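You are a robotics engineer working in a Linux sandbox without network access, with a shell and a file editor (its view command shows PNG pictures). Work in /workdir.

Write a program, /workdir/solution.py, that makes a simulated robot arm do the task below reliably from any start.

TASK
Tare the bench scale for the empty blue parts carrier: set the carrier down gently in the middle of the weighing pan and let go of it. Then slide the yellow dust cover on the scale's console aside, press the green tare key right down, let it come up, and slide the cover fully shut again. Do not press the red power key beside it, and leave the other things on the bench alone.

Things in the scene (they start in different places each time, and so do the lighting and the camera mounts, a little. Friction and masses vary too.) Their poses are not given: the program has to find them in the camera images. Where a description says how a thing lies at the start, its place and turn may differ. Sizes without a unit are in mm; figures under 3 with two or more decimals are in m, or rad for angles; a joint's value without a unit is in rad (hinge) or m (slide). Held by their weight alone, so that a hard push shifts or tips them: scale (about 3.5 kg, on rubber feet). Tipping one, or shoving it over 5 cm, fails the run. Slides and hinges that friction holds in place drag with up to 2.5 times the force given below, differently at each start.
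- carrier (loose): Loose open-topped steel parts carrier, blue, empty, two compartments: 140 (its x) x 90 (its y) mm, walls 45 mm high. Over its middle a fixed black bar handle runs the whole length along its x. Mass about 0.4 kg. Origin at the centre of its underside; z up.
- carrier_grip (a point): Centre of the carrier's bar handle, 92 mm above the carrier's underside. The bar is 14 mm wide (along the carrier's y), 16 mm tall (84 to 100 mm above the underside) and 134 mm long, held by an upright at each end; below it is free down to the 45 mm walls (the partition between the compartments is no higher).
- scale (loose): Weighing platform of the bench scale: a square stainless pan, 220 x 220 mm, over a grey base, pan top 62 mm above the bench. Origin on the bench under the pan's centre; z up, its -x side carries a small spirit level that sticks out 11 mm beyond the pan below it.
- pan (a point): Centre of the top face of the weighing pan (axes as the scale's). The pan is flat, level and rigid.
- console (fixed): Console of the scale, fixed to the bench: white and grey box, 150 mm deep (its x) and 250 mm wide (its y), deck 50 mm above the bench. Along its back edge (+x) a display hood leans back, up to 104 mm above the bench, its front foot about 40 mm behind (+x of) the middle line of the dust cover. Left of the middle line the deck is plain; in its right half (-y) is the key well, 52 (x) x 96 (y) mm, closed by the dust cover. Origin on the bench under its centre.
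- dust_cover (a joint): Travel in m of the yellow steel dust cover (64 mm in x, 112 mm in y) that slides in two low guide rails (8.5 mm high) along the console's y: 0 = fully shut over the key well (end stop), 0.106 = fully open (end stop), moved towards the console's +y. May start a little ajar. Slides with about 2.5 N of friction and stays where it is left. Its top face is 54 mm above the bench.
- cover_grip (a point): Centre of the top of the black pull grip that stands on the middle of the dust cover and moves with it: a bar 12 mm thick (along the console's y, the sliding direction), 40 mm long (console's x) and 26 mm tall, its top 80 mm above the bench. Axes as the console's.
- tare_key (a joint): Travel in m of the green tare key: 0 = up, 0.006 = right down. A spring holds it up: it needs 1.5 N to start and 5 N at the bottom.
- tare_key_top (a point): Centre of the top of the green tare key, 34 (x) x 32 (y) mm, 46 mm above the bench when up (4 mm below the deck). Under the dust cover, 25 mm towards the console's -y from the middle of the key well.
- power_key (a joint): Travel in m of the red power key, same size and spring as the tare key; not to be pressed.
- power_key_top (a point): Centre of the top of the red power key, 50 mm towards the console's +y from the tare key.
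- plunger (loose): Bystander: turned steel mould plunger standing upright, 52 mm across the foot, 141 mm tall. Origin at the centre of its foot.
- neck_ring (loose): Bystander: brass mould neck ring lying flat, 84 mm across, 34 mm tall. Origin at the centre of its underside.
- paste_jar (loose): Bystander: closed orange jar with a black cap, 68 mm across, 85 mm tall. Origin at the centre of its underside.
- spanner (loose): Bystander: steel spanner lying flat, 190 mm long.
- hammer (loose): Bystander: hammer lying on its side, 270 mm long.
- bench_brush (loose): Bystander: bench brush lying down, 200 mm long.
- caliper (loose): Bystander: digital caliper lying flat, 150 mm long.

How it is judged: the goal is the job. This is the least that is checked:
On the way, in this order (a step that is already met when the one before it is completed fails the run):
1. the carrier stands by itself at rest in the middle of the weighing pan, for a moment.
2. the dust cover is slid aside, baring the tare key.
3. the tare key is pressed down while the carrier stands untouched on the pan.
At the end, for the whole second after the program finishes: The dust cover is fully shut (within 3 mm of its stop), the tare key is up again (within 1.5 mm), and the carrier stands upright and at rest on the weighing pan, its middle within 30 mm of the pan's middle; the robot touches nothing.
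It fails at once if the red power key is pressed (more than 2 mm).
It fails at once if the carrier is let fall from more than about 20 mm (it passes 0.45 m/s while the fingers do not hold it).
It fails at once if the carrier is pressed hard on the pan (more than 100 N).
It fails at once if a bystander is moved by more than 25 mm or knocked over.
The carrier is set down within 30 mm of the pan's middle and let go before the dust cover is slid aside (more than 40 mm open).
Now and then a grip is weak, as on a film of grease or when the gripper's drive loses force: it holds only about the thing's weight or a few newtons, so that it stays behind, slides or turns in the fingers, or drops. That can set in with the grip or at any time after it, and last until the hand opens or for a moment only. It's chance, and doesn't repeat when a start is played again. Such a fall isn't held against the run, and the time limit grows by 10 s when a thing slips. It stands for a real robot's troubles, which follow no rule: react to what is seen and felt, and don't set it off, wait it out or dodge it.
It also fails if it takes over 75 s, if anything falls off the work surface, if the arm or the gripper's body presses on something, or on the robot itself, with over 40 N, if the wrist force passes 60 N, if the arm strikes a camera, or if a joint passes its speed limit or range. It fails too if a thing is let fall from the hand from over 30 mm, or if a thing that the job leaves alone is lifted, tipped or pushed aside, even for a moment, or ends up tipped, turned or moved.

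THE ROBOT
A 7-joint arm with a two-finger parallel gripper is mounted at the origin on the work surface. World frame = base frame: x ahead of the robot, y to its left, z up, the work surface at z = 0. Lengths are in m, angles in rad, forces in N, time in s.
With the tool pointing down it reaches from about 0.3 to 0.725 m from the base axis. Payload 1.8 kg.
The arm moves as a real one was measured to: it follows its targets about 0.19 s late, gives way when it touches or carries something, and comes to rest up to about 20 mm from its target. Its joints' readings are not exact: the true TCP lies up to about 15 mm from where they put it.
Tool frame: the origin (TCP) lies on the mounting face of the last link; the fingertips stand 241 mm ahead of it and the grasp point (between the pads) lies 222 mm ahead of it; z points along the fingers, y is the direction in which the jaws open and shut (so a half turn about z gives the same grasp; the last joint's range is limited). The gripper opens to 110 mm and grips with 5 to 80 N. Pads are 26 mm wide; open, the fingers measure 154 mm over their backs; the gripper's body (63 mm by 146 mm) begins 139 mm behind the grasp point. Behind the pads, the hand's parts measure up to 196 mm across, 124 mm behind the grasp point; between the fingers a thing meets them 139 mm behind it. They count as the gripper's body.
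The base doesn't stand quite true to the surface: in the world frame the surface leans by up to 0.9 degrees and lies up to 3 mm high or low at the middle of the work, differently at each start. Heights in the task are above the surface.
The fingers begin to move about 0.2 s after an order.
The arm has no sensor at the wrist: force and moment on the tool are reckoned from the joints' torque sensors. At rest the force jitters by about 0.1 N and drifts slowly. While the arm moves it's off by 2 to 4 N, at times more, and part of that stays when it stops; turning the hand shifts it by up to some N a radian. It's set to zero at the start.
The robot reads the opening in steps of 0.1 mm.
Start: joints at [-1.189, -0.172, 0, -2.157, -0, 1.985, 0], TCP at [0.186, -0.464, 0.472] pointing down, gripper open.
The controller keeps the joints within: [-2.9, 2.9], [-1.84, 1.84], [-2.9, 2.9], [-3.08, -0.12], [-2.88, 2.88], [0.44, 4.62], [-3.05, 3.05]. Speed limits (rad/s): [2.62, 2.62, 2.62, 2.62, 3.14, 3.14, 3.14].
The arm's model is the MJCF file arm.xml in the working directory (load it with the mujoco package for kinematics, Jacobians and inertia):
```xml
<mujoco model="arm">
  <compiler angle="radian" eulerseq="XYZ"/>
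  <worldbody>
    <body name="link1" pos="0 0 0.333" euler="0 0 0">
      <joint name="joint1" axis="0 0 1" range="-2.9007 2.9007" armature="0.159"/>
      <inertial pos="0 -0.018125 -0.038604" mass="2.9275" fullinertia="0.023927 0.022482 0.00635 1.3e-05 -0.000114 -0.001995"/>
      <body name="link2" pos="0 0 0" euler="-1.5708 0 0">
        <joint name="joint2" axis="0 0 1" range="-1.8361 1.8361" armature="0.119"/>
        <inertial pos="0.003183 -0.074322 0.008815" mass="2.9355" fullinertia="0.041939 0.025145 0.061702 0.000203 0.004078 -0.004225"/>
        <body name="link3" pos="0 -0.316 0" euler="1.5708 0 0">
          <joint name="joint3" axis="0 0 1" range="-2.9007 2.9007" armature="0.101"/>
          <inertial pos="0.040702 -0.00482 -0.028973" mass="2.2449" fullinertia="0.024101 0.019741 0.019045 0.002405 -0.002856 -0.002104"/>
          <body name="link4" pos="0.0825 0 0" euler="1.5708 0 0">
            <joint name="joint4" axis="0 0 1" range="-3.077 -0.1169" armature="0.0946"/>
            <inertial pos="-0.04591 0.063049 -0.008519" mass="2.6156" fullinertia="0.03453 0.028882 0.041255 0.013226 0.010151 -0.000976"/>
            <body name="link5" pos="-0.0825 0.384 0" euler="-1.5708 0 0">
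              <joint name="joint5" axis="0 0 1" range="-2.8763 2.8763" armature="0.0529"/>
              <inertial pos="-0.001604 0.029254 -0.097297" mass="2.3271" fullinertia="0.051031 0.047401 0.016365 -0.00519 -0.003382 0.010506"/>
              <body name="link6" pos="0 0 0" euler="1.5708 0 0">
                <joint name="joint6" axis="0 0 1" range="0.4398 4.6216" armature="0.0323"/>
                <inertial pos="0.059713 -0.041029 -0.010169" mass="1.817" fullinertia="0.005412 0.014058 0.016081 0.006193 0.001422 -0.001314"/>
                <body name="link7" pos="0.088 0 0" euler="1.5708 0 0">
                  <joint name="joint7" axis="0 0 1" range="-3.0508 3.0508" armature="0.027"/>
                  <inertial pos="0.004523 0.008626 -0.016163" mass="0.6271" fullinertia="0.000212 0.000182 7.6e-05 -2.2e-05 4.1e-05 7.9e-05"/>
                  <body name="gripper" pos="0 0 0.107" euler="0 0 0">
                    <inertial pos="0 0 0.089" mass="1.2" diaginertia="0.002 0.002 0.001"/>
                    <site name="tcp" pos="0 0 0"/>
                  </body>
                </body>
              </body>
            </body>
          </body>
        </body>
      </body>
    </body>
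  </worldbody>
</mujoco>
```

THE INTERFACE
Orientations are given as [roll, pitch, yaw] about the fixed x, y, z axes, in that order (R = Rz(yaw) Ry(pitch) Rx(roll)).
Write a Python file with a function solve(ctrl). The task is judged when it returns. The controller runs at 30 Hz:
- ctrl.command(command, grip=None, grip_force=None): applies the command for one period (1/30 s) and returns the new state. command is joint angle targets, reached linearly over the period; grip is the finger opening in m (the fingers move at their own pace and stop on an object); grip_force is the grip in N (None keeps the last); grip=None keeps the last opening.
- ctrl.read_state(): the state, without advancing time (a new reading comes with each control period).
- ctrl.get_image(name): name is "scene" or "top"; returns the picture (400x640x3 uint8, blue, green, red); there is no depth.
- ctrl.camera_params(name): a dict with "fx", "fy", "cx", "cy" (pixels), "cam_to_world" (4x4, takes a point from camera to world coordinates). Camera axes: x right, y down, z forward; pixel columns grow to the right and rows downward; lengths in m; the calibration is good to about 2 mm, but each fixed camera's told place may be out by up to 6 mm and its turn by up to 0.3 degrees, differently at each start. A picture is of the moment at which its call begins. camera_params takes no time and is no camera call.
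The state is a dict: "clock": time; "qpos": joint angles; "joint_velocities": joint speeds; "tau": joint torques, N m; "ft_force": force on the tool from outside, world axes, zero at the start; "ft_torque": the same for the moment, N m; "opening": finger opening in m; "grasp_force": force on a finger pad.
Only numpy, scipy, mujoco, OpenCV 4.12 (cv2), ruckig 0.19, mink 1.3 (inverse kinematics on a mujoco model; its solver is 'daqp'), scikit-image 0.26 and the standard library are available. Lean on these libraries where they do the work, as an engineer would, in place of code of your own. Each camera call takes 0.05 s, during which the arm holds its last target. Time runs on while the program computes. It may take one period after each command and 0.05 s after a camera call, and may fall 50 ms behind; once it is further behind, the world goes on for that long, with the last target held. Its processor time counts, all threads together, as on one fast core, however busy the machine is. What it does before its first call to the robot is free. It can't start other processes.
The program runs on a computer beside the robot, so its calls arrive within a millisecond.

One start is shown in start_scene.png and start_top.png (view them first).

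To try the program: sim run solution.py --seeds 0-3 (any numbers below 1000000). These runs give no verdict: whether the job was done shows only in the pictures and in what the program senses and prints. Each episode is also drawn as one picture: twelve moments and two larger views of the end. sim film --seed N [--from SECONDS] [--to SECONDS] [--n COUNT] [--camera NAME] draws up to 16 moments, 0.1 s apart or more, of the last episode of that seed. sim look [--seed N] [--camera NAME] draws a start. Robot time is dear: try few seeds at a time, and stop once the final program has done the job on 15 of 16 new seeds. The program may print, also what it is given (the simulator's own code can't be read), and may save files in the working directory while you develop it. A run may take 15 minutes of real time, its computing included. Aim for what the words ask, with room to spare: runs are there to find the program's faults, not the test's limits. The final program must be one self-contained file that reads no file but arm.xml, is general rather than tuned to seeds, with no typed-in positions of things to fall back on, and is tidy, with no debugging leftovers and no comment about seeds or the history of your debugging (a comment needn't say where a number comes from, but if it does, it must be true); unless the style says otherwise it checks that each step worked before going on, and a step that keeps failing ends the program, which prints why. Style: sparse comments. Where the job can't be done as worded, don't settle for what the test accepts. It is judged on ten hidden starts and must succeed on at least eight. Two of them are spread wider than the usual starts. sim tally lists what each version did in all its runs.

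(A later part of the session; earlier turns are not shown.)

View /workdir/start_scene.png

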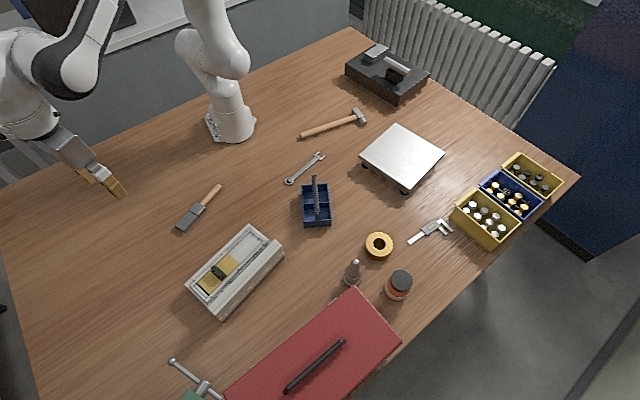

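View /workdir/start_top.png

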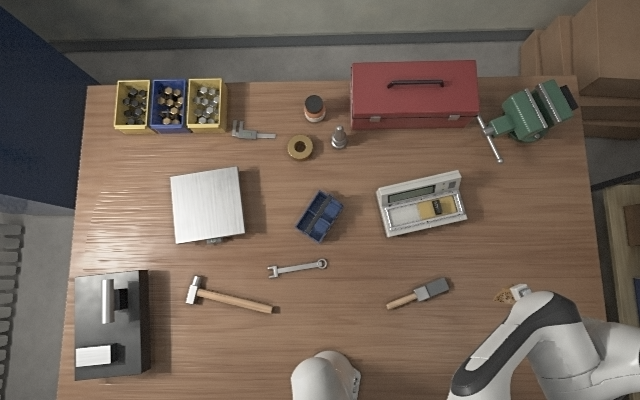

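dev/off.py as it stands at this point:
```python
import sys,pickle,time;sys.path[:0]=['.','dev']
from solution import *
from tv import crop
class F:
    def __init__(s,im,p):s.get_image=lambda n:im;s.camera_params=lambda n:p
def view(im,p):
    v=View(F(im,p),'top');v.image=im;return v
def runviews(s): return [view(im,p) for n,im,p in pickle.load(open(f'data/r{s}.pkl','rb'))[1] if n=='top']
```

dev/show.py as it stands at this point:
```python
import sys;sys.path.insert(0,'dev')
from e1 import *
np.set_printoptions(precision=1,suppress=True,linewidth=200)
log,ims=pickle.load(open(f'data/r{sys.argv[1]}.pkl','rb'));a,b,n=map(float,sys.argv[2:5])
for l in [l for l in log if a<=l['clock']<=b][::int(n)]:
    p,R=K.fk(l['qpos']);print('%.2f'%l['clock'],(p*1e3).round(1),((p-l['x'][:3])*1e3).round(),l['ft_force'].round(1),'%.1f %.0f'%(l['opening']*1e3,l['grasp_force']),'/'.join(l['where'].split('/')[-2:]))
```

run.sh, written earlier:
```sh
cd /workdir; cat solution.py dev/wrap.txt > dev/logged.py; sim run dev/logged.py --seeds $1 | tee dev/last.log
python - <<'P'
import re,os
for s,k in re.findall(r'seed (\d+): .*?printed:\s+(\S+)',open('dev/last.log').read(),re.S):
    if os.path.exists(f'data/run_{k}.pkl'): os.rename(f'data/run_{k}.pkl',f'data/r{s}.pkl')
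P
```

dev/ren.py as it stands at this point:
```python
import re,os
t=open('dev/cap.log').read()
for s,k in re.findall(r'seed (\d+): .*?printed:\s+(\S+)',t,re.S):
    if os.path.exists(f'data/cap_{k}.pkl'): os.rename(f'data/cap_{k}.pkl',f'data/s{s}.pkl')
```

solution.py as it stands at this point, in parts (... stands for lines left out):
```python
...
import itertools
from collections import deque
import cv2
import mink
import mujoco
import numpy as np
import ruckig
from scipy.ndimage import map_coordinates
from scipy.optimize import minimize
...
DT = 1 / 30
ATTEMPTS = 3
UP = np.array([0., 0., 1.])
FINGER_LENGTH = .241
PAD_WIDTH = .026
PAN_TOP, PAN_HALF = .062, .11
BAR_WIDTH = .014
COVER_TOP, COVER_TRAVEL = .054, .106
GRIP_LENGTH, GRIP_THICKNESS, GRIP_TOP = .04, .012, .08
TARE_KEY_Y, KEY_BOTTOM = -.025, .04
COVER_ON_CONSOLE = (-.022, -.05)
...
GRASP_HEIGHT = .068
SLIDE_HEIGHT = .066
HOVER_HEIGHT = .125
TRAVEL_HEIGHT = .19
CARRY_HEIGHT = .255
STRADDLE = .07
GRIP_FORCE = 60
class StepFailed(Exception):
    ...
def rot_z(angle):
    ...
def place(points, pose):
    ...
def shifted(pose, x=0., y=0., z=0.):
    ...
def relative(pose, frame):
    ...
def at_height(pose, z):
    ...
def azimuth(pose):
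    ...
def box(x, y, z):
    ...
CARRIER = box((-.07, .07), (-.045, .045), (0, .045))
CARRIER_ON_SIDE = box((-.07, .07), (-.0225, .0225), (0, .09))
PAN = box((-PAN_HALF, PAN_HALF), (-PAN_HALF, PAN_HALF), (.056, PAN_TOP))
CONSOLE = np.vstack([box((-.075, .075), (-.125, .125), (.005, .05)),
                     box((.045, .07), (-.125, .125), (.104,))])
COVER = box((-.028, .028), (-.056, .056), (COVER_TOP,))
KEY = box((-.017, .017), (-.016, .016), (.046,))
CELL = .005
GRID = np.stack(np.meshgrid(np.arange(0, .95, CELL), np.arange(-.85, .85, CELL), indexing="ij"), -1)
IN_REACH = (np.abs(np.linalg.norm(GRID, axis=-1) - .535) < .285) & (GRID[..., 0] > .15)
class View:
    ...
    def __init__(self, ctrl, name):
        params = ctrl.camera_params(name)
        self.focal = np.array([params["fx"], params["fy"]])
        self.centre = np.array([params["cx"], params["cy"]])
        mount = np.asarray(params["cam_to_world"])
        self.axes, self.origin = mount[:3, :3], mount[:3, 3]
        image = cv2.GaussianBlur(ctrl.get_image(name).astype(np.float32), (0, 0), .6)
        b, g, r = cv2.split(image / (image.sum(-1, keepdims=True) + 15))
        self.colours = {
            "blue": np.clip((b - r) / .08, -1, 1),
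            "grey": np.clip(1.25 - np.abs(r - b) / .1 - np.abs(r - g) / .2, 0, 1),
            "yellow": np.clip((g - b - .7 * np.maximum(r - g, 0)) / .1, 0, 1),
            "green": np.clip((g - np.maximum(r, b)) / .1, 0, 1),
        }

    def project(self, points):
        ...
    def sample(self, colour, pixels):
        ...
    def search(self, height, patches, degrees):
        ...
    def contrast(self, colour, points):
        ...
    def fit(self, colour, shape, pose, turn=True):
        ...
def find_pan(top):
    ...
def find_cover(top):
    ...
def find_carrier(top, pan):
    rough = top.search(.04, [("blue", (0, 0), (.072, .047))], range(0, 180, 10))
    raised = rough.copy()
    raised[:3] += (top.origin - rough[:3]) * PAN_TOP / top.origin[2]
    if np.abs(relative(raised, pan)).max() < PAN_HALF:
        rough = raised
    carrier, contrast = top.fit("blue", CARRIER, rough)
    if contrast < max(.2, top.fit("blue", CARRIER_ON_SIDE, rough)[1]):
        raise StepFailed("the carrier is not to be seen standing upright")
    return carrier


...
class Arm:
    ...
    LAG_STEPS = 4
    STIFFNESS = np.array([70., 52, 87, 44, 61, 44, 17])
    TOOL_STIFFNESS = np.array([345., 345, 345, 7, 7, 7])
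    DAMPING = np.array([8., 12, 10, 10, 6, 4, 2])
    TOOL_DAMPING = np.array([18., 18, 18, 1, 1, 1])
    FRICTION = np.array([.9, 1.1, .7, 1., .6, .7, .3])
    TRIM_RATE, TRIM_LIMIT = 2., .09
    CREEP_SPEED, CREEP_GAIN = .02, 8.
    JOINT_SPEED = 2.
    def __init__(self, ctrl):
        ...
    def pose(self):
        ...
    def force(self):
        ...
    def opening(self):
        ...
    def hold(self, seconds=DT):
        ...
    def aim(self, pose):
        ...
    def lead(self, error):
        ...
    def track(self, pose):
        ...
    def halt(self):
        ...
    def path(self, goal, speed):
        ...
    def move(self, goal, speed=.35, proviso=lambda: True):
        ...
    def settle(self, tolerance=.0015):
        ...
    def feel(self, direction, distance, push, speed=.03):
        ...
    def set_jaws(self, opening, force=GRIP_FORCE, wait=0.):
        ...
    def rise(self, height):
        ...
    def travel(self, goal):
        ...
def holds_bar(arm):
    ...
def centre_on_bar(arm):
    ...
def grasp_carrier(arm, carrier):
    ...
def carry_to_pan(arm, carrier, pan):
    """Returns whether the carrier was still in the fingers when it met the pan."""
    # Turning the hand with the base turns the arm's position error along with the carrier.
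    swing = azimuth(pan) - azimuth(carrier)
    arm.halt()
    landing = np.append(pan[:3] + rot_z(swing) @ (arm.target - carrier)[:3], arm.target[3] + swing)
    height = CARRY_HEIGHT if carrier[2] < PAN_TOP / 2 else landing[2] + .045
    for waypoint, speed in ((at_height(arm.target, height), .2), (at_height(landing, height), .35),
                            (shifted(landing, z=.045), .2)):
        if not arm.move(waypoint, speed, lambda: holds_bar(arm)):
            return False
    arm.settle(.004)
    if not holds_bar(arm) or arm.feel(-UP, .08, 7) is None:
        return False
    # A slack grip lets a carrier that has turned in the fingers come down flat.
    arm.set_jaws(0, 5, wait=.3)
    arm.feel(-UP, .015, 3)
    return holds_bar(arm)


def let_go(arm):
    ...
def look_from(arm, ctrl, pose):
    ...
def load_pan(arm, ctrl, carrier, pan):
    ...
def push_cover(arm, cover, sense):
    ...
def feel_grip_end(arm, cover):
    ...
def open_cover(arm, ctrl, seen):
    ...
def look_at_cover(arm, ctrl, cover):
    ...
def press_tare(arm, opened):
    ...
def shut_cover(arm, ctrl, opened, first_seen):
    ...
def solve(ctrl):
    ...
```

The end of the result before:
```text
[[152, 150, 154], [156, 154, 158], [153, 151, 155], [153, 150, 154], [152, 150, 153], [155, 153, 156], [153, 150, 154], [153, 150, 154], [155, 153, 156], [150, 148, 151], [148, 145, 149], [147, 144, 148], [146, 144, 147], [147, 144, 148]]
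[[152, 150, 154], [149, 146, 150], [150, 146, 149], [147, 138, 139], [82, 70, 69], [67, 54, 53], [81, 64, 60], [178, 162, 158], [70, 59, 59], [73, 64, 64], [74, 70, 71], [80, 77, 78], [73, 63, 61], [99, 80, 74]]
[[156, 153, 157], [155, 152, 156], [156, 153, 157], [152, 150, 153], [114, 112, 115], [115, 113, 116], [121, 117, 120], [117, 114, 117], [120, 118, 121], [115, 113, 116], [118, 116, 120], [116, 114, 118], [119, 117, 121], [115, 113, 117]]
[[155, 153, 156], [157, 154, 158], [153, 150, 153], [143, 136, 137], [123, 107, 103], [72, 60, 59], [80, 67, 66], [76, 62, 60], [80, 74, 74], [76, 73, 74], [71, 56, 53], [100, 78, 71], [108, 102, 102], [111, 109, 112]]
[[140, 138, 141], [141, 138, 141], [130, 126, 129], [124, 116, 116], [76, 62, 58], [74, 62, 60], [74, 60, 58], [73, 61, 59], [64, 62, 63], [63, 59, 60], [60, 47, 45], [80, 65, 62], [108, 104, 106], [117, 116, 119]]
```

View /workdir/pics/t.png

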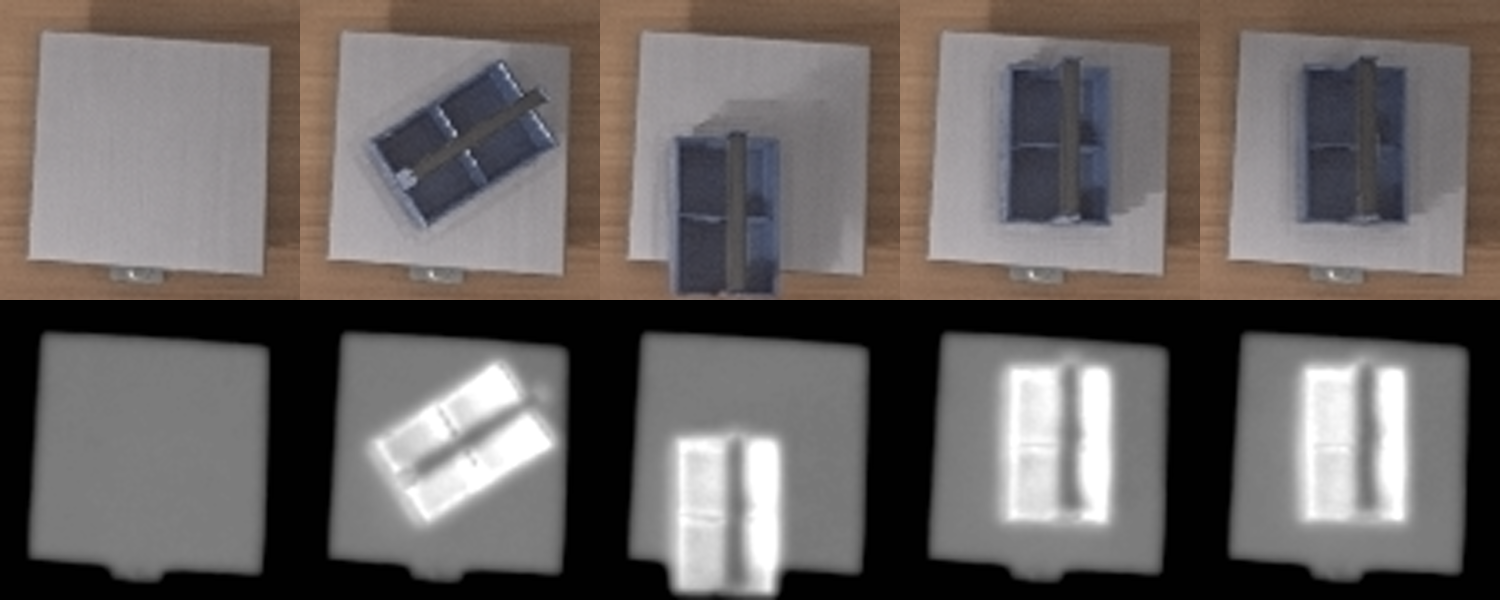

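```bash
cd /workdir; python - <<'E'
s=open('solution.py').read()
s=s.replace('''            "blue": np.clip((b - r) / .08, -1, 1),
''','''            "blue": np.clip((b - r) / .08, 0, 1),
            "cool": np.clip((b - r) / .14, -1, 1) - .5 * np.log(total),
''').replace('''        b, g, r = cv2.split(image / (image.sum(-1, keepdims=True) + 15))
''','''        total = image.sum(-1) + 15
        b, g, r = cv2.split(image / total[..., None])
''').replace('top.fit("blue"','top.fit("cool"')
s=s.replace("arm.feel(-UP, .015, 3)","arm.feel(-UP, .012, 5)")
open('solution.py','w').write(s)
E
cat > dev/tc.py <<'E'
import sys;sys.path.insert(0,'dev')
from off import *
o=[]
def one(tag,v,pan):
    try:c=find_carrier(v,pan)
    except StepFailed as e: print(tag,e);o.append(crop(v,[],pan[:3],60));return
    u=v.project(pan[:3]+[.09,0,0])
    print(tag,(relative(c,pan)*1e3).round(),'%.2f side %.2f tint %.2f'%(v.contrast('cool',place(CARRIER,c)),v.fit('cool',CARRIER_ON_SIDE,c)[1],v.sample('blue',u[None])[0]));o.append(cv2.putText(crop(v,[place(CARRIER,c)],c[:3],40),str(tag),(5,25),0,.8,(0,255,0),2))
for s in sys.argv[1:]:
    if s=='all':
        for s in range(24):
            d=pickle.load(open(f'data/s{s}.pkl','rb'))['top'];v=view(d['im'][0],d['p']);one(s,v,find_pan(v))
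    else:
        V=runviews(s);pan=find_pan(V[0])
        for v in V[1:]:one(s,v,pan)
o+=[o[0]*0]*(-len(o)%6)
cv2.imwrite('pics/t.png',np.vstack([np.hstack(o[i:i+6]) for i in range(0,len(o),6)]))
E
python dev/tc.py all 6a;  bash dev/run.sh 14; python dev/show.py 14 12 99 6
```

View /workdir/pics/t.png

```text
0 [ 13. 262. -62.] 0.94 side 0.62 tint 0.04
1 [-154. -216.  -62.] 0.95 side 0.52 tint 0.07
2 [ -9. 215. -62.] 0.95 side 0.19 tint 0.01
3 [-159. -333.  -62.] 0.84 side 0.18 tint 0.00
4 [ -2. 417. -62.] 0.89 side 0.58 tint 0.06
5 [ 195. -339.  -62.] 0.94 side 0.64 tint 0.09
6 [-32. 318. -62.] 0.63 side 0.36 tint 0.00
7 [ 202. -408.  -62.] 0.85 side 0.55 tint 0.01
8 [  2. 217. -62.] 0.90 side 0.55 tint 0.15
9 [  42. -392.  -62.] 0.90 side 0.25 tint 0.01
10 [-54. 281. -62.] 0.73 side 0.41 tint 0.14
11 [-69. 345. -62.] 0.93 side 0.59 tint 0.00
12 [ 254. -384.  -62.] 0.81 side 0.53 tint 0.04
13 [ 168. -340.  -62.] 0.70 side 0.51 tint 0.03
14 [  76. -316.  -62.] 0.93 side 0.58 tint 0.02
15 [-71. 270. -62.] 0.64 side 0.43 tint 0.00
16 [  74. -350.  -62.] 1.01 side 0.13 tint 0.02
17 [-99. 215. -62.] 0.68 side 0.33 tint 0.01
18 [ 137. -319.  -62.] 0.87 side 0.63 tint 0.17
19 [ -29. -223.  -62.] 0.64 side 0.30 tint 0.00
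20 [  78. -241.  -62.] 0.80 side 0.55 tint 0.11
21 [ 23. 233. -62.] 0.74 side 0.51 tint 0.00
22 [ -45. -296.  -62.] 0.93 side 0.20 tint 0.11
23 [-135.  376.  -62.] 0.93 side 0.53 tint 0.08
6a [0. 2. 0.] 0.45 side 0.03 tint 0.00
6a [-65.  24.   0.] 0.44 side 0.32 tint 0.00
6a [3. 2. 0.] 0.37 side 0.28 tint 0.06
6a [2. 6. 0.] 0.41 side 0.31 tint 0.11
seed 14: ran (47.74 s, 1.46 s of it while the program computed)
  peaks (forces smoothed over 0.04 s; joint_speed as a share of its limit): {'wrist_N': 16.05, 'joint_speed': 0.42}
  printed:
    0.32520
    carrier set down, 8 mm from the middle of the pan
    cover open, felt at [ 4. 94.  8.] mm from where it was seen
    tare key pressed to 39.7 mm above the bench
    cover slid back 111.7 mm, seen -0.5 mm from where it began
    scale tared
seed 14 drawn, picture: /workdir/pics/film_27_14.png
1 run
12.02 [520.7 378.6 178. ] [2. 1. 2.] [-0.1  0.4 -4.9] 11.5 60 carry_to_pan/move
12.22 [520.7 378.6 178.4] [2. 1. 4.] [ 0.   0.8 -3.6] 11.5 60 carry_to_pan/feel
12.42 [518.4 376.9 173.3] [-0. -1.  5.] [ 0.5  0.3 -2.3] 11.5 60 carry_to_pan/feel
12.62 [518.2 376.8 166. ] [-0. -1.  4.] [ 1.5 -0.  -2.7] 11.5 60 carry_to_pan/feel
12.82 [518.7 377.1 158.8] [ 0. -0.  2.] [-0.   1.9 -1.5] 11.5 60 carry_to_pan/feel
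13.02 [518.7 377.2 153.4] [ 0. -0.  3.] [-0.5  1.8 -2.2] 11.5 60 carry_to_pan/feel
13.22 [518.9 377.3 147.8] [ 0. -0.  3.] [-0.1  2.  -2. ] 11.5 60 carry_to_pan/feel
13.42 [519.  377.5 141.2] [0. 0. 3.] [-1.2  2.  -2.5] 11.5 60 carry_to_pan/feel
13.62 [518.9 377.5 135.1] [0. 0. 3.] [-0.9  0.  -2.6] 11.5 60 carry_to_pan/feel
13.82 [518.9 377.5 129.6] [0. 0. 3.] [-0.1  1.  -2.8] 11.5 60 carry_to_pan/feel
14.02 [519.2 378.1 128.7] [1. 1. 8.] [-1.4  0.1  2.9] 11.5 60 carry_to_pan/feel
14.22 [519.9 378.7 129.2] [1. 1. 1.] [-0.7  1.  -2.7] 13.4 5 carry_to_pan/set_jaws
14.42 [520.  378.7 129.2] [1. 1. 1.] [-0.7  1.2 -3.3] 13.4 5 carry_to_pan/feel
14.62 [519.8 378.7 128.5] [0. 0. 0.] [-1.2  0.4  2.2] 13.4 5 feel/halt
14.82 [520.3 379.  129.1] [0. 0. 1.] [-0.6  0.4 -3.4] 13.4 5 let_go/set_jaws
15.02 [522.3 380.5 131.5] [2. 2. 3.] [-0.9 -0.4 -0.7] 53.1 0 let_go/set_jaws
15.22 [523.1 381.1 132.5] [3. 2. 3.] [-0.3 -0.9 -0.7] 54.9 0 rise/move
15.42 [523.2 381.2 138.2] [  3.   3. -10.] [-0.4 -0.2 -2.5] 55.0 0 rise/move
15.62 [522.7 380.8 172.1] [  3.   2. -14.] [-0.3  0.3 -1.6] 55.0 0 rise/move
15.82 [519.6 378.5 202.2] [-0. -0. -4.] [-1.   2.   0.5] 55.0 0 rise/move
16.02 [518.4 377.7 205. ] [-1. -1. -2.] [-1.2  2.2 -2.4] 55.0 0 look_from/move
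16.22 [517.7 374.6 205.9] [-1. 11. -1.] [-0.6  4.  -1.4] 55.0 0 look_from/move
16.42 [513.5 343.5 207.1] [-0. 25.  0.] [ 1.2  3.1 -1.5] 55.0 0 look_from/move
16.62 [506.9 279.2 208.9] [ 1. 37.  2.] [ 1.6  3.7 -0.1] 55.0 0 look_from/move
16.82 [498.9 191.8 209.7] [ 2. 39.  3.] [ 0.9  0.  -0.6] 55.0 0 look_from/move
17.02 [491.1 105.  208.3] [ 4. 42.  1.] [0.4 3.1 0. ] 55.0 0 look_from/move
17.22 [483.5  18.5 206. ] [ 6. 45. -1.] [ 0.9  1.9 -0.4] 55.0 0 look_from/move
17.42 [476.  -69.1 205. ] [ 7. 42. -2.] [0.1 0.8 0.2] 55.0 0 look_from/move
17.62 [ 469.6 -140.   206.5] [ 6. 28. -0.] [-0.7  1.1 -1.7] 55.0 0 look_from/move
17.82 [ 466.1 -180.5  205.7] [ 5. 12. -1.] [-1.3  1.3 -0.9] 55.0 0 look_from/move
18.02 [ 462.7 -191.9  206.1] [ 2.  3. -1.] [-0.1  1.  -0.6] 55.0 0 look_from/settle
18.38 [ 461.6 -195.1  206.3] [-2.  5.  0.] [ 0.3  1.7 -1.3] 55.0 0 travel/move
18.57 [ 470.8 -212.2  204.2] [-10.  19.   3.] [-2.1  2.5 -1.3] 69.6 0 travel/move
18.77 [ 498.8 -255.4  199. ] [-6. 20.  4.] [-1.7  1.8 -1.1] 70.0 0 travel/move
18.98 [ 523.1 -295.9  192.5] [2. 8. 2.] [ 0.4  0.3 -1.4] 70.0 0 travel/move
19.18 [ 524.6 -308.5  189.8] [ 1.  0. -0.] [ 1.4  0.8 -1. ] 70.0 0 travel/move
19.38 [ 520.9 -307.3  189.7] [-3.  1.  6.] [1.9 1.6 1. ] 70.0 0 travel/move
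19.57 [ 517.6 -305.3  168.1] [-6.  3. 18.] [-0.1  0.4  1.6] 70.0 0 travel/move
19.77 [ 520.2 -306.9  125.7] [-3.  2. 16.] [ 0.2 -0.   0.8] 70.0 0 travel/move
19.98 [ 525.1 -309.8  100.5] [ 2. -1.  5.] [-0.9  0.5 -0.7] 70.0 0 travel/move
20.18 [ 525.4 -310.    98.6] [ 2. -1.  4.] [-0.8  1.1  0.7] 70.0 0 open_cover/settle
20.38 [ 524.  -309.1   96.7] [ 0. -0.  2.] [-0.6  0.   0.6] 70.0 0 open_cover/feel
20.57 [ 522.3 -308.1   91.5] [-1.  1.  3.] [0.5 0.7 1.2] 70.0 0 open_cover/feel
20.77 [ 522.2 -308.    85.2] [-1.  1.  3.] [-0.1  2.1  0.4] 70.0 0 open_cover/feel
20.98 [ 522.7 -308.3   79.4] [-1.  0.  3.] [0.4 1.4 1. ] 70.0 0 open_cover/feel
21.18 [ 523.2 -308.6   73.6] [-0.  0.  3.] [0.2 0.8 1.7] 70.0 0 open_cover/feel
21.38 [ 523.5 -308.8   67.6] [-0. -0.  3.] [0.8 1.2 1. ] 70.0 0 open_cover/feel
21.57 [ 523.8 -309.    61.8] [ 0. -0.  3.] [-0.5  1.7  6.6] 70.0 4 open_cover/feel
21.77 [ 523.8 -309.    61.7] [-0.  0. -0.] [-0.8  2.3  7.6] 70.0 3 open_cover/move
21.98 [ 525.1 -309.8   64.6] [ 1. -1. -4.] [ 1.1  1.3 -1.3] 70.0 0 open_cover/move
22.18 [ 524.9 -309.6   72.4] [ 1. -1. -1.] [-0.1 -0.  -1.5] 70.0 0 open_cover/move
22.38 [ 523.9 -309.1   72.3] [ 0. -0. -1.] [ 0.9 -0.2 -1.2] 70.0 0 open_cover/settle
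22.57 [ 523.9 -309.    72.3] [ 0. -0. -1.] [ 0.9  0.  -1.6] 70.0 0 open_cover/settle
22.77 [ 523.7 -309.    72.3] [ 0. -0. -1.] [ 1.1  0.2 -1.3] 70.0 0 open_cover/settle
22.98 [ 523.5 -308.8   72.4] [ 0. -0. -1.] [ 1.   0.1 -1. ] 70.0 0 push_cover/feel
23.18 [ 523.2 -305.9   73.4] [ 1. -6. -0.] [ 1.  -1.5  0. ] 70.0 0 push_cover/feel
23.38 [ 521.4 -296.1   75. ] [-0. -6.  1.] [ 1.2 -0.8 -0.6] 70.0 0 push_cover/feel
23.57 [ 521.  -290.3   74.9] [  1. -10.   1.] [ 1.3 -3.7 -0.9] 70.0 2 push_cover/feel
23.77 [ 520.4 -282.    74.8] [  1. -11.   1.] [ 0.4 -5.3 -1.6] 70.0 2 push_cover/feel
23.98 [ 519.3 -269.3   74.6] [ 1. -9.  1.] [ 0.2 -4.4 -1.2] 70.0 2 push_cover/feel
24.18 [ 518.2 -256.9   74.5] [ 1. -6.  1.] [ 0.5 -3.  -1.9] 70.0 2 push_cover/feel
24.38 [ 517.2 -246.    74.4] [ 1. -5.  1.] [-0.2 -3.5 -1.5] 70.0 2 push_cover/feel
24.57 [ 516.2 -235.9   74.2] [ 1. -5.  0.] [ 1.9 -4.3 -0.6] 70.0 2 push_cover/feel
24.77 [ 515.3 -226.    74.1] [ 1. -5.  0.] [ 2.  -3.5 -1.3] 70.0 2 push_cover/feel
24.98 [ 514.3 -216.1   74. ] [ 2. -5.  0.] [ 2.  -3.3 -1.2] 70.0 2 push_cover/feel
25.18 [ 513.4 -206.1   73.9] [ 2. -5.  0.] [ 2.  -3.1 -0.9] 70.0 2 push_cover/feel
25.38 [ 512.4 -196.1   73.8] [ 2. -5.  0.] [ 1.  -3.6 -2. ] 70.0 2 push_cover/feel
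25.57 [ 511.8 -187.6   73.8] [ 2. -6.  0.] [ 1.8 -8.2 -4.2] 70.0 4 push_cover/feel
25.77 [ 511.7 -187.1   73.7] [  3. -16.  -0.] [  3.7 -11.4  -5.8] 70.1 6 push_cover/feel
25.98 [ 511.8 -186.9   73.5] [ 0.  0. -0.] [  4.3 -11.4  -5.4] 70.1 7 push_cover/move
26.18 [ 510.3 -188.9   73.4] [-2.  7. -0.] [ 1.   0.3 -0.3] 70.0 0 push_cover/move
26.38 [ 508.3 -189.5   72.6] [-5.  9. -1.] [ 2.1  0.3 -0.4] 70.0 0 feel_grip_end/move
26.57 [ 506.9 -192.2   72.6] [ 4.  8. -1.] [3.9 1.2 0.2] 70.0 0 feel_grip_end/move
26.77 [ 482.2 -199.1   72.7] [10.  4. -1.] [ 1.6  0.9 -0.9] 70.0 0 feel_grip_end/move
26.98 [ 453.4 -204.    75. ] [1. 1. 1.] [-0.9  0.1 -0.7] 70.0 0 feel_grip_end/move
27.18 [ 450.  -204.4   74.8] [-1.  1.  1.] [ 0.9  0.3 -0.6] 70.0 0 feel_grip_end/move
27.38 [ 451.7 -208.6   73.3] [-0.  7. -0.] [ 1.3  3.  -1.3] 55.8 0 feel_grip_end/move
27.57 [ 454.3 -221.5   72.7] [ 2.  1. -1.] [ 0.7  0.8 -1.2] 2.2 0 feel_grip_end/move
27.77 [ 454.2 -222.2   72.7] [ 1.  0. -1.] [ 0.1  1.6 -0.7] 0.5 0 feel_grip_end/settle
27.98 [ 454.  -222.1   72.7] [ 1.  0. -1.] [-0.   1.4 -0.5] 0.5 0 feel_grip_end/settle
28.18 [ 453.7 -222.    72.6] [ 1.  0. -1.] [ 0.   1.  -0.7] 0.5 0 feel_grip_end/settle
28.38 [ 453.6 -222.    72.7] [ 1.  0. -1.] [ 0.1  1.2 -0.3] 0.5 0 feel_grip_end/feel
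28.57 [ 454.5 -222.4   73.5] [-3. -1. -0.] [-0.6  1.5 -0.8] 0.5 0 feel_grip_end/feel
28.77 [ 459.4 -223.6   75.1] [-4. -2.  1.] [-0.3  0.1 -1.8] 0.5 0 feel_grip_end/feel
28.98 [ 465.9 -222.5   75. ] [-3. -2.  1.] [ 0.2  0.4 -1.6] 0.5 0 feel_grip_end/feel
29.18 [ 472.  -220.4   74.2] [-3. -1.  0.] [-0.3 -0.9 -0.1] 0.5 0 feel_grip_end/feel
29.38 [ 478.3 -219.4   73.8] [-3. -0.  0.] [-0.5  0.  -0.6] 0.5 0 feel_grip_end/feel
29.57 [ 484.2 -218.9   73.8] [-3. -0. -0.] [-0.4  0.7  0.8] 0.5 0 feel_grip_end/feel
29.77 [ 484.7 -218.6   73.5] [-8. -1. -0.] [-6.3  0.6  3.9] 0.5 3 feel_grip_end/feel
29.98 [ 484.  -218.4   73.4] [ 3.  1. -0.] [0.1 0.2 0.6] 0.5 0 feel_grip_end/move
30.18 [ 477.3 -217.9   73.6] [3. 2. 0.] [ 0.8  0.6 -0.7] 0.5 0 feel_grip_end/move
30.38 [ 475.6 -217.8   73.9] [ 1.  2. -2.] [ 1.2  0.4 -1.4] 0.5 0 rise/move
30.57 [ 477.8 -219.6   84.1] [  3.   0. -10.] [ 1.7  0.7 -2.5] 0.5 0 rise/move
30.77 [ 475.9 -219.   105. ] [ 1.  1. -2.] [ 2.7  0.4 -1. ] 0.5 0 rise/move
30.98 [ 473.9 -218.1  106.5] [-1.  2. -1.] [2.  0.7 0.1] 0.5 0 press_tare/move
31.18 [ 476.8 -225.7  106.6] [-6. 12. -1.] [-0.1  1.9 -0.5] 0.5 0 press_tare/move
31.38 [ 494.4 -260.6  108. ] [-9. 21.  0.] [-0.9  4.4 -0.3] 0.5 0 press_tare/move
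31.57 [ 520.5 -309.3  108.3] [-3. 17.  1.] [0.  2.3 1.2] 0.5 0 press_tare/move
31.77 [ 533.2 -339.4  107. ] [ 2.  5. -1.] [ 1.5  1.6 -0.9] 0.5 0 press_tare/move
31.98 [ 530.6 -343.8  107.5] [-1.  2. -0.] [ 1.4  2.7 -1.5] 0.5 0 press_tare/move
32.17 [ 529.1 -343.3  104.3] [-3.  2. 10.] [-0.1 -0.5  2.1] 0.5 0 press_tare/move
32.38 [ 527.6 -342.4   83.4] [-4.  3.  8.] [-0.5  1.1 -0.2] 0.5 0 press_tare/move
32.58 [ 531.4 -344.8   76.3] [-1.  1.  3.] [-1.8  2.3 -1.3] 0.5 0 press_tare/settle
32.77 [ 531.3 -344.8   75.9] [-1.  1.  2.] [-0.9  1.9 -1.4] 0.5 0 press_tare/settle
32.98 [ 530.9 -344.5   74.7] [-1.  1.  1.] [-0.4  1.1 -1.4] 0.5 0 press_tare/settle
33.17 [ 530.6 -344.3   73.9] [-1.  1.  0.] [ 0.2  0.9 -2. ] 0.5 0 press_tare/settle
33.38 [ 530.6 -344.3   73.8] [-1.  1.  0.] [ 0.2  1.  -2.1] 0.5 0 press_tare/settle
33.58 [ 530.9 -344.6   74. ] [-1.  1.  0.] [-0.3  0.6 -2.4] 0.5 0 press_tare/feel
33.77 [ 531.1 -344.8   71.7] [-1.  1.  2.] [-0.4  0.8 -1. ] 0.5 0 press_tare/feel
33.98 [ 531.7 -345.3   67.2] [-0.  0.  1.] [-1.6  0.2  0.4] 0.5 0 press_tare/feel
34.17 [ 531.8 -345.3   63.4] [-0.  0.  2.] [-1.   0.3  1. ] 0.5 0 press_tare/feel
34.38 [ 532.1 -345.5   60.3] [ 0. -0.  3.] [0.7 0.3 1.2] 0.5 0 press_tare/feel
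34.58 [ 532.1 -345.5   56.1] [ 0. -0.  2.] [1.1 0.3 0.3] 0.5 0 press_tare/feel
34.77 [ 532.2 -345.6   52.5] [ 0. -0.  3.] [1.9 0.1 1.8] 0.5 1 press_tare/feel
34.98 [ 532.2 -345.6   51.4] [ 0. -0.  6.] [1.6 0.5 3. ] 0.5 1 press_tare/feel
35.17 [ 532.2 -345.6   48.4] [ 0. -0.  7.] [0.1 1.2 5.1] 0.5 2 press_tare/feel
35.38 [ 532.3 -345.7   47.4] [-0.  0. -0.] [-0.7  2.1  9.7] 0.5 5 press_tare
35.58 [ 532.4 -345.7   47.9] [ 0. -0.  0.] [-0.9  1.5  5.1] 0.5 2 rise/move
35.77 [ 532.5 -345.8   50. ] [ 0. -0. -8.] [-1.3  1.7  0.8] 0.5 2 rise/move
35.98 [ 534.7 -347.2   71.7] [  2.  -2. -17.] [ 1.2  0.8 -2.5] 0.5 0 rise/move
36.17 [ 533.1 -346.2   96.5] [  1.  -1. -10.] [ 0.7  1.7 -0.7] 0.5 0 rise/move
36.38 [ 532.  -345.5  101.1] [-0. -1. -7.] [ 0.7  0.9 -2.3] 0.5 0 shut_cover/move
36.58 [ 530.9 -339.6  103.8] [  1. -14.  -4.] [ 1.2 -1.7 -1.7] 26.0 0 shut_cover/move
36.77 [ 525.7 -303.5  108.1] [  1. -25.   0.] [-0.5 -0.7 -0.9] 39.8 0 shut_cover/move
36.98 [ 519.8 -251.1  110.4] [  0. -18.   3.] [ 0.8  1.8 -0. ] 39.9 0 shut_cover/move
37.17 [ 516.4 -221.3  109.4] [-1. -6.  2.] [0.9 0.5 0.4] 39.9 0 shut_cover/move
37.38 [ 516.4 -218.1  106.8] [-1. -3. -1.] [ 0.8 -1.2  0.4] 39.9 0 shut_cover/settle
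37.58 [ 517.  -216.5  106.8] [-1. -1.  1.] [-0.  -1.4 -0.1] 39.9 0 shut_cover/move
37.77 [ 516.9 -215.4   96.8] [-1. -0. 10.] [0.8 0.8 0.7] 39.9 0 shut_cover/move
37.98 [ 519.  -216.2   75.5] [ 1. -1.  1.] [ 0.9  1.1 -0.3] 39.9 0 shut_cover/move
38.17 [ 520.  -216.6   74.2] [ 2. -1.  0.] [ 1.5  2.2 -1. ] 39.9 0 shut_cover/settle
38.38 [ 519.6 -216.5   74. ] [ 2. -1.  0.] [ 1.6  1.4 -1. ] 39.9 0 shut_cover/settle
38.58 [ 519.  -216.2   73.5] [ 1. -1. -0.] [ 1.8  1.3 -0.5] 39.9 0 shut_cover/settle
38.77 [ 518.8 -216.1   73.4] [ 1. -1. -0.] [ 2.   0.7 -0.6] 39.9 0 shut_cover/settle
38.98 [ 518.7 -216.2   73.4] [ 1.  2. -0.] [ 1.9  0.9 -0.7] 39.9 0 push_cover/feel
39.17 [ 518.8 -221.9   74.2] [-0.  7.  0.] [ 0.7  2.5 -0.5] 39.9 0 push_cover/feel
39.38 [ 519.7 -231.1   74.8] [-0.  7.  1.] [1.2 0.7 0. ] 39.9 0 push_cover/feel
39.58 [ 520.2 -236.7   74.6] [-1. 12.  1.] [1.9 5.  0.3] 40.1 2 push_cover/feel
39.77 [ 521.3 -246.9   74.7] [-1. 11.  1.] [ 0.4  4.4 -0.1] 40.1 2 push_cover/feel
39.98 [ 522.2 -259.3   74.8] [-1.  9.  1.] [ 0.   5.3 -0. ] 40.1 2 push_cover/feel
40.17 [ 523.5 -271.3   74.8] [-1.  7.  1.] [-1.8  4.9  1.9] 40.1 2 push_cover/feel
40.38 [ 524.3 -282.5   75. ] [-1.  6.  1.] [-0.   6.3  2.1] 40.1 2 push_cover/feel
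40.58 [ 525.4 -292.2   75. ] [-1.  6.  1.] [-1.6  5.5  2.9] 40.1 2 push_cover/feel
40.77 [ 526.2 -302.6   75.1] [-2.  5.  1.] [-0.6  5.2  2. ] 40.1 2 push_cover/feel
40.98 [ 527.3 -311.8   75. ] [-2.  6.  1.] [-1.9  6.2  3. ] 40.1 2 push_cover/feel
41.17 [ 528.7 -322.2   74.1] [-1.  6.  0.] [-0.5  5.4  2.3] 40.1 2 push_cover/feel
41.38 [ 529.6 -331.3   74.2] [-1.  6.  0.] [-2.4  5.1  1. ] 40.1 2 push_cover/feel
41.58 [ 530.4 -339.4   73.5] [-2.  8. -0.] [-0.1  9.7  3.4] 40.1 4 push_cover/feel
41.77 [ 530.7 -340.    73.3] [-2. 17. -0.] [-3.5 13.1  5.1] 40.2 6 push_cover/feel
41.98 [ 530.7 -339.    73.2] [ 0. -1. -0.] [-2.3  5.   3.6] 40.1 2 push_cover/move
42.17 [ 532.2 -337.8   72.1] [ 3. -9. -1.] [-0.6  1.  -0.5] 40.1 0 push_cover/move
42.38 [ 530.5 -336.5   69.4] [ 1. -8. -4.] [1.1 0.4 0.5] 39.9 0 shut_cover/settle
42.58 [ 531.9 -333.9   69.7] [ 3. -6. -4.] [ 0.9 -0.1 -0.9] 39.9 0 shut_cover/settle
42.77 [ 533.7 -331.4   71.5] [ 4. -3. -2.] [ 0.4 -0.3 -0.7] 39.9 0 shut_cover/settle
42.98 [ 532.7 -330.5   72.9] [ 3. -2. -0.] [-0.1 -0.7 -1.7] 39.9 0 shut_cover/settle
43.17 [ 531.3 -329.6   73.3] [ 2. -1. -0.] [ 0.9 -0.6 -0.9] 39.9 0 rise/move
43.38 [ 531.  -329.4   77.7] [  2.  -1. -10.] [ 0.7 -0.1 -3.3] 39.9 0 rise/move
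43.58 [ 530.3 -329.   110.7] [  1.  -1. -21.] [ 1.9  1.  -2.8] 39.9 0 rise/move
43.77 [ 527.8 -327.4  163.1] [ -2.   1. -19.] [ 0.1  0.5 -1.7] 39.9 0 rise/move
43.98 [ 526.1 -326.3  196.7] [-3.  2. -9.] [0.2 0.  0. ] 39.9 0 rise/move
44.17 [ 526.6 -326.6  201.3] [-3.  1. -6.] [-0.6  0.7 -1.4] 39.9 0 look_from/move
44.38 [ 527.1 -323.9  204.3] [  2. -10.  -3.] [ 0.  -0.8 -1.2] 39.9 0 look_from/move
44.58 [ 518.2 -292.8  207.9] [  6. -23.   1.] [-0.9 -0.9 -1.9] 39.9 0 look_from/move
44.77 [ 500.1 -230.6  210.1] [  9. -34.   3.] [-0.2 -1.4 -2.4] 39.9 0 look_from/move
44.98 [ 476.1 -146.6  211. ] [ 10. -37.   4.] [ 0.2  0.4 -0.3] 39.9 0 look_from/move
45.17 [452.  -62.9 209.4] [ 10. -37.   2.] [ 0.8 -0.5  0.4] 39.9 0 look_from/move
45.38 [432.6   8.1 206.2] [  8. -27.  -1.] [ 1.   0.4 -0.2] 39.9 0 look_from/move
45.58 [422.4  50.6 203.9] [  7. -15.  -3.] [ 1.  -1.  -0.5] 39.9 0 look_from/move
45.77 [419.4  65.5 203.8] [ 5. -4. -3.] [0.7 0.5 0.1] 39.9 0 look_from/move
```

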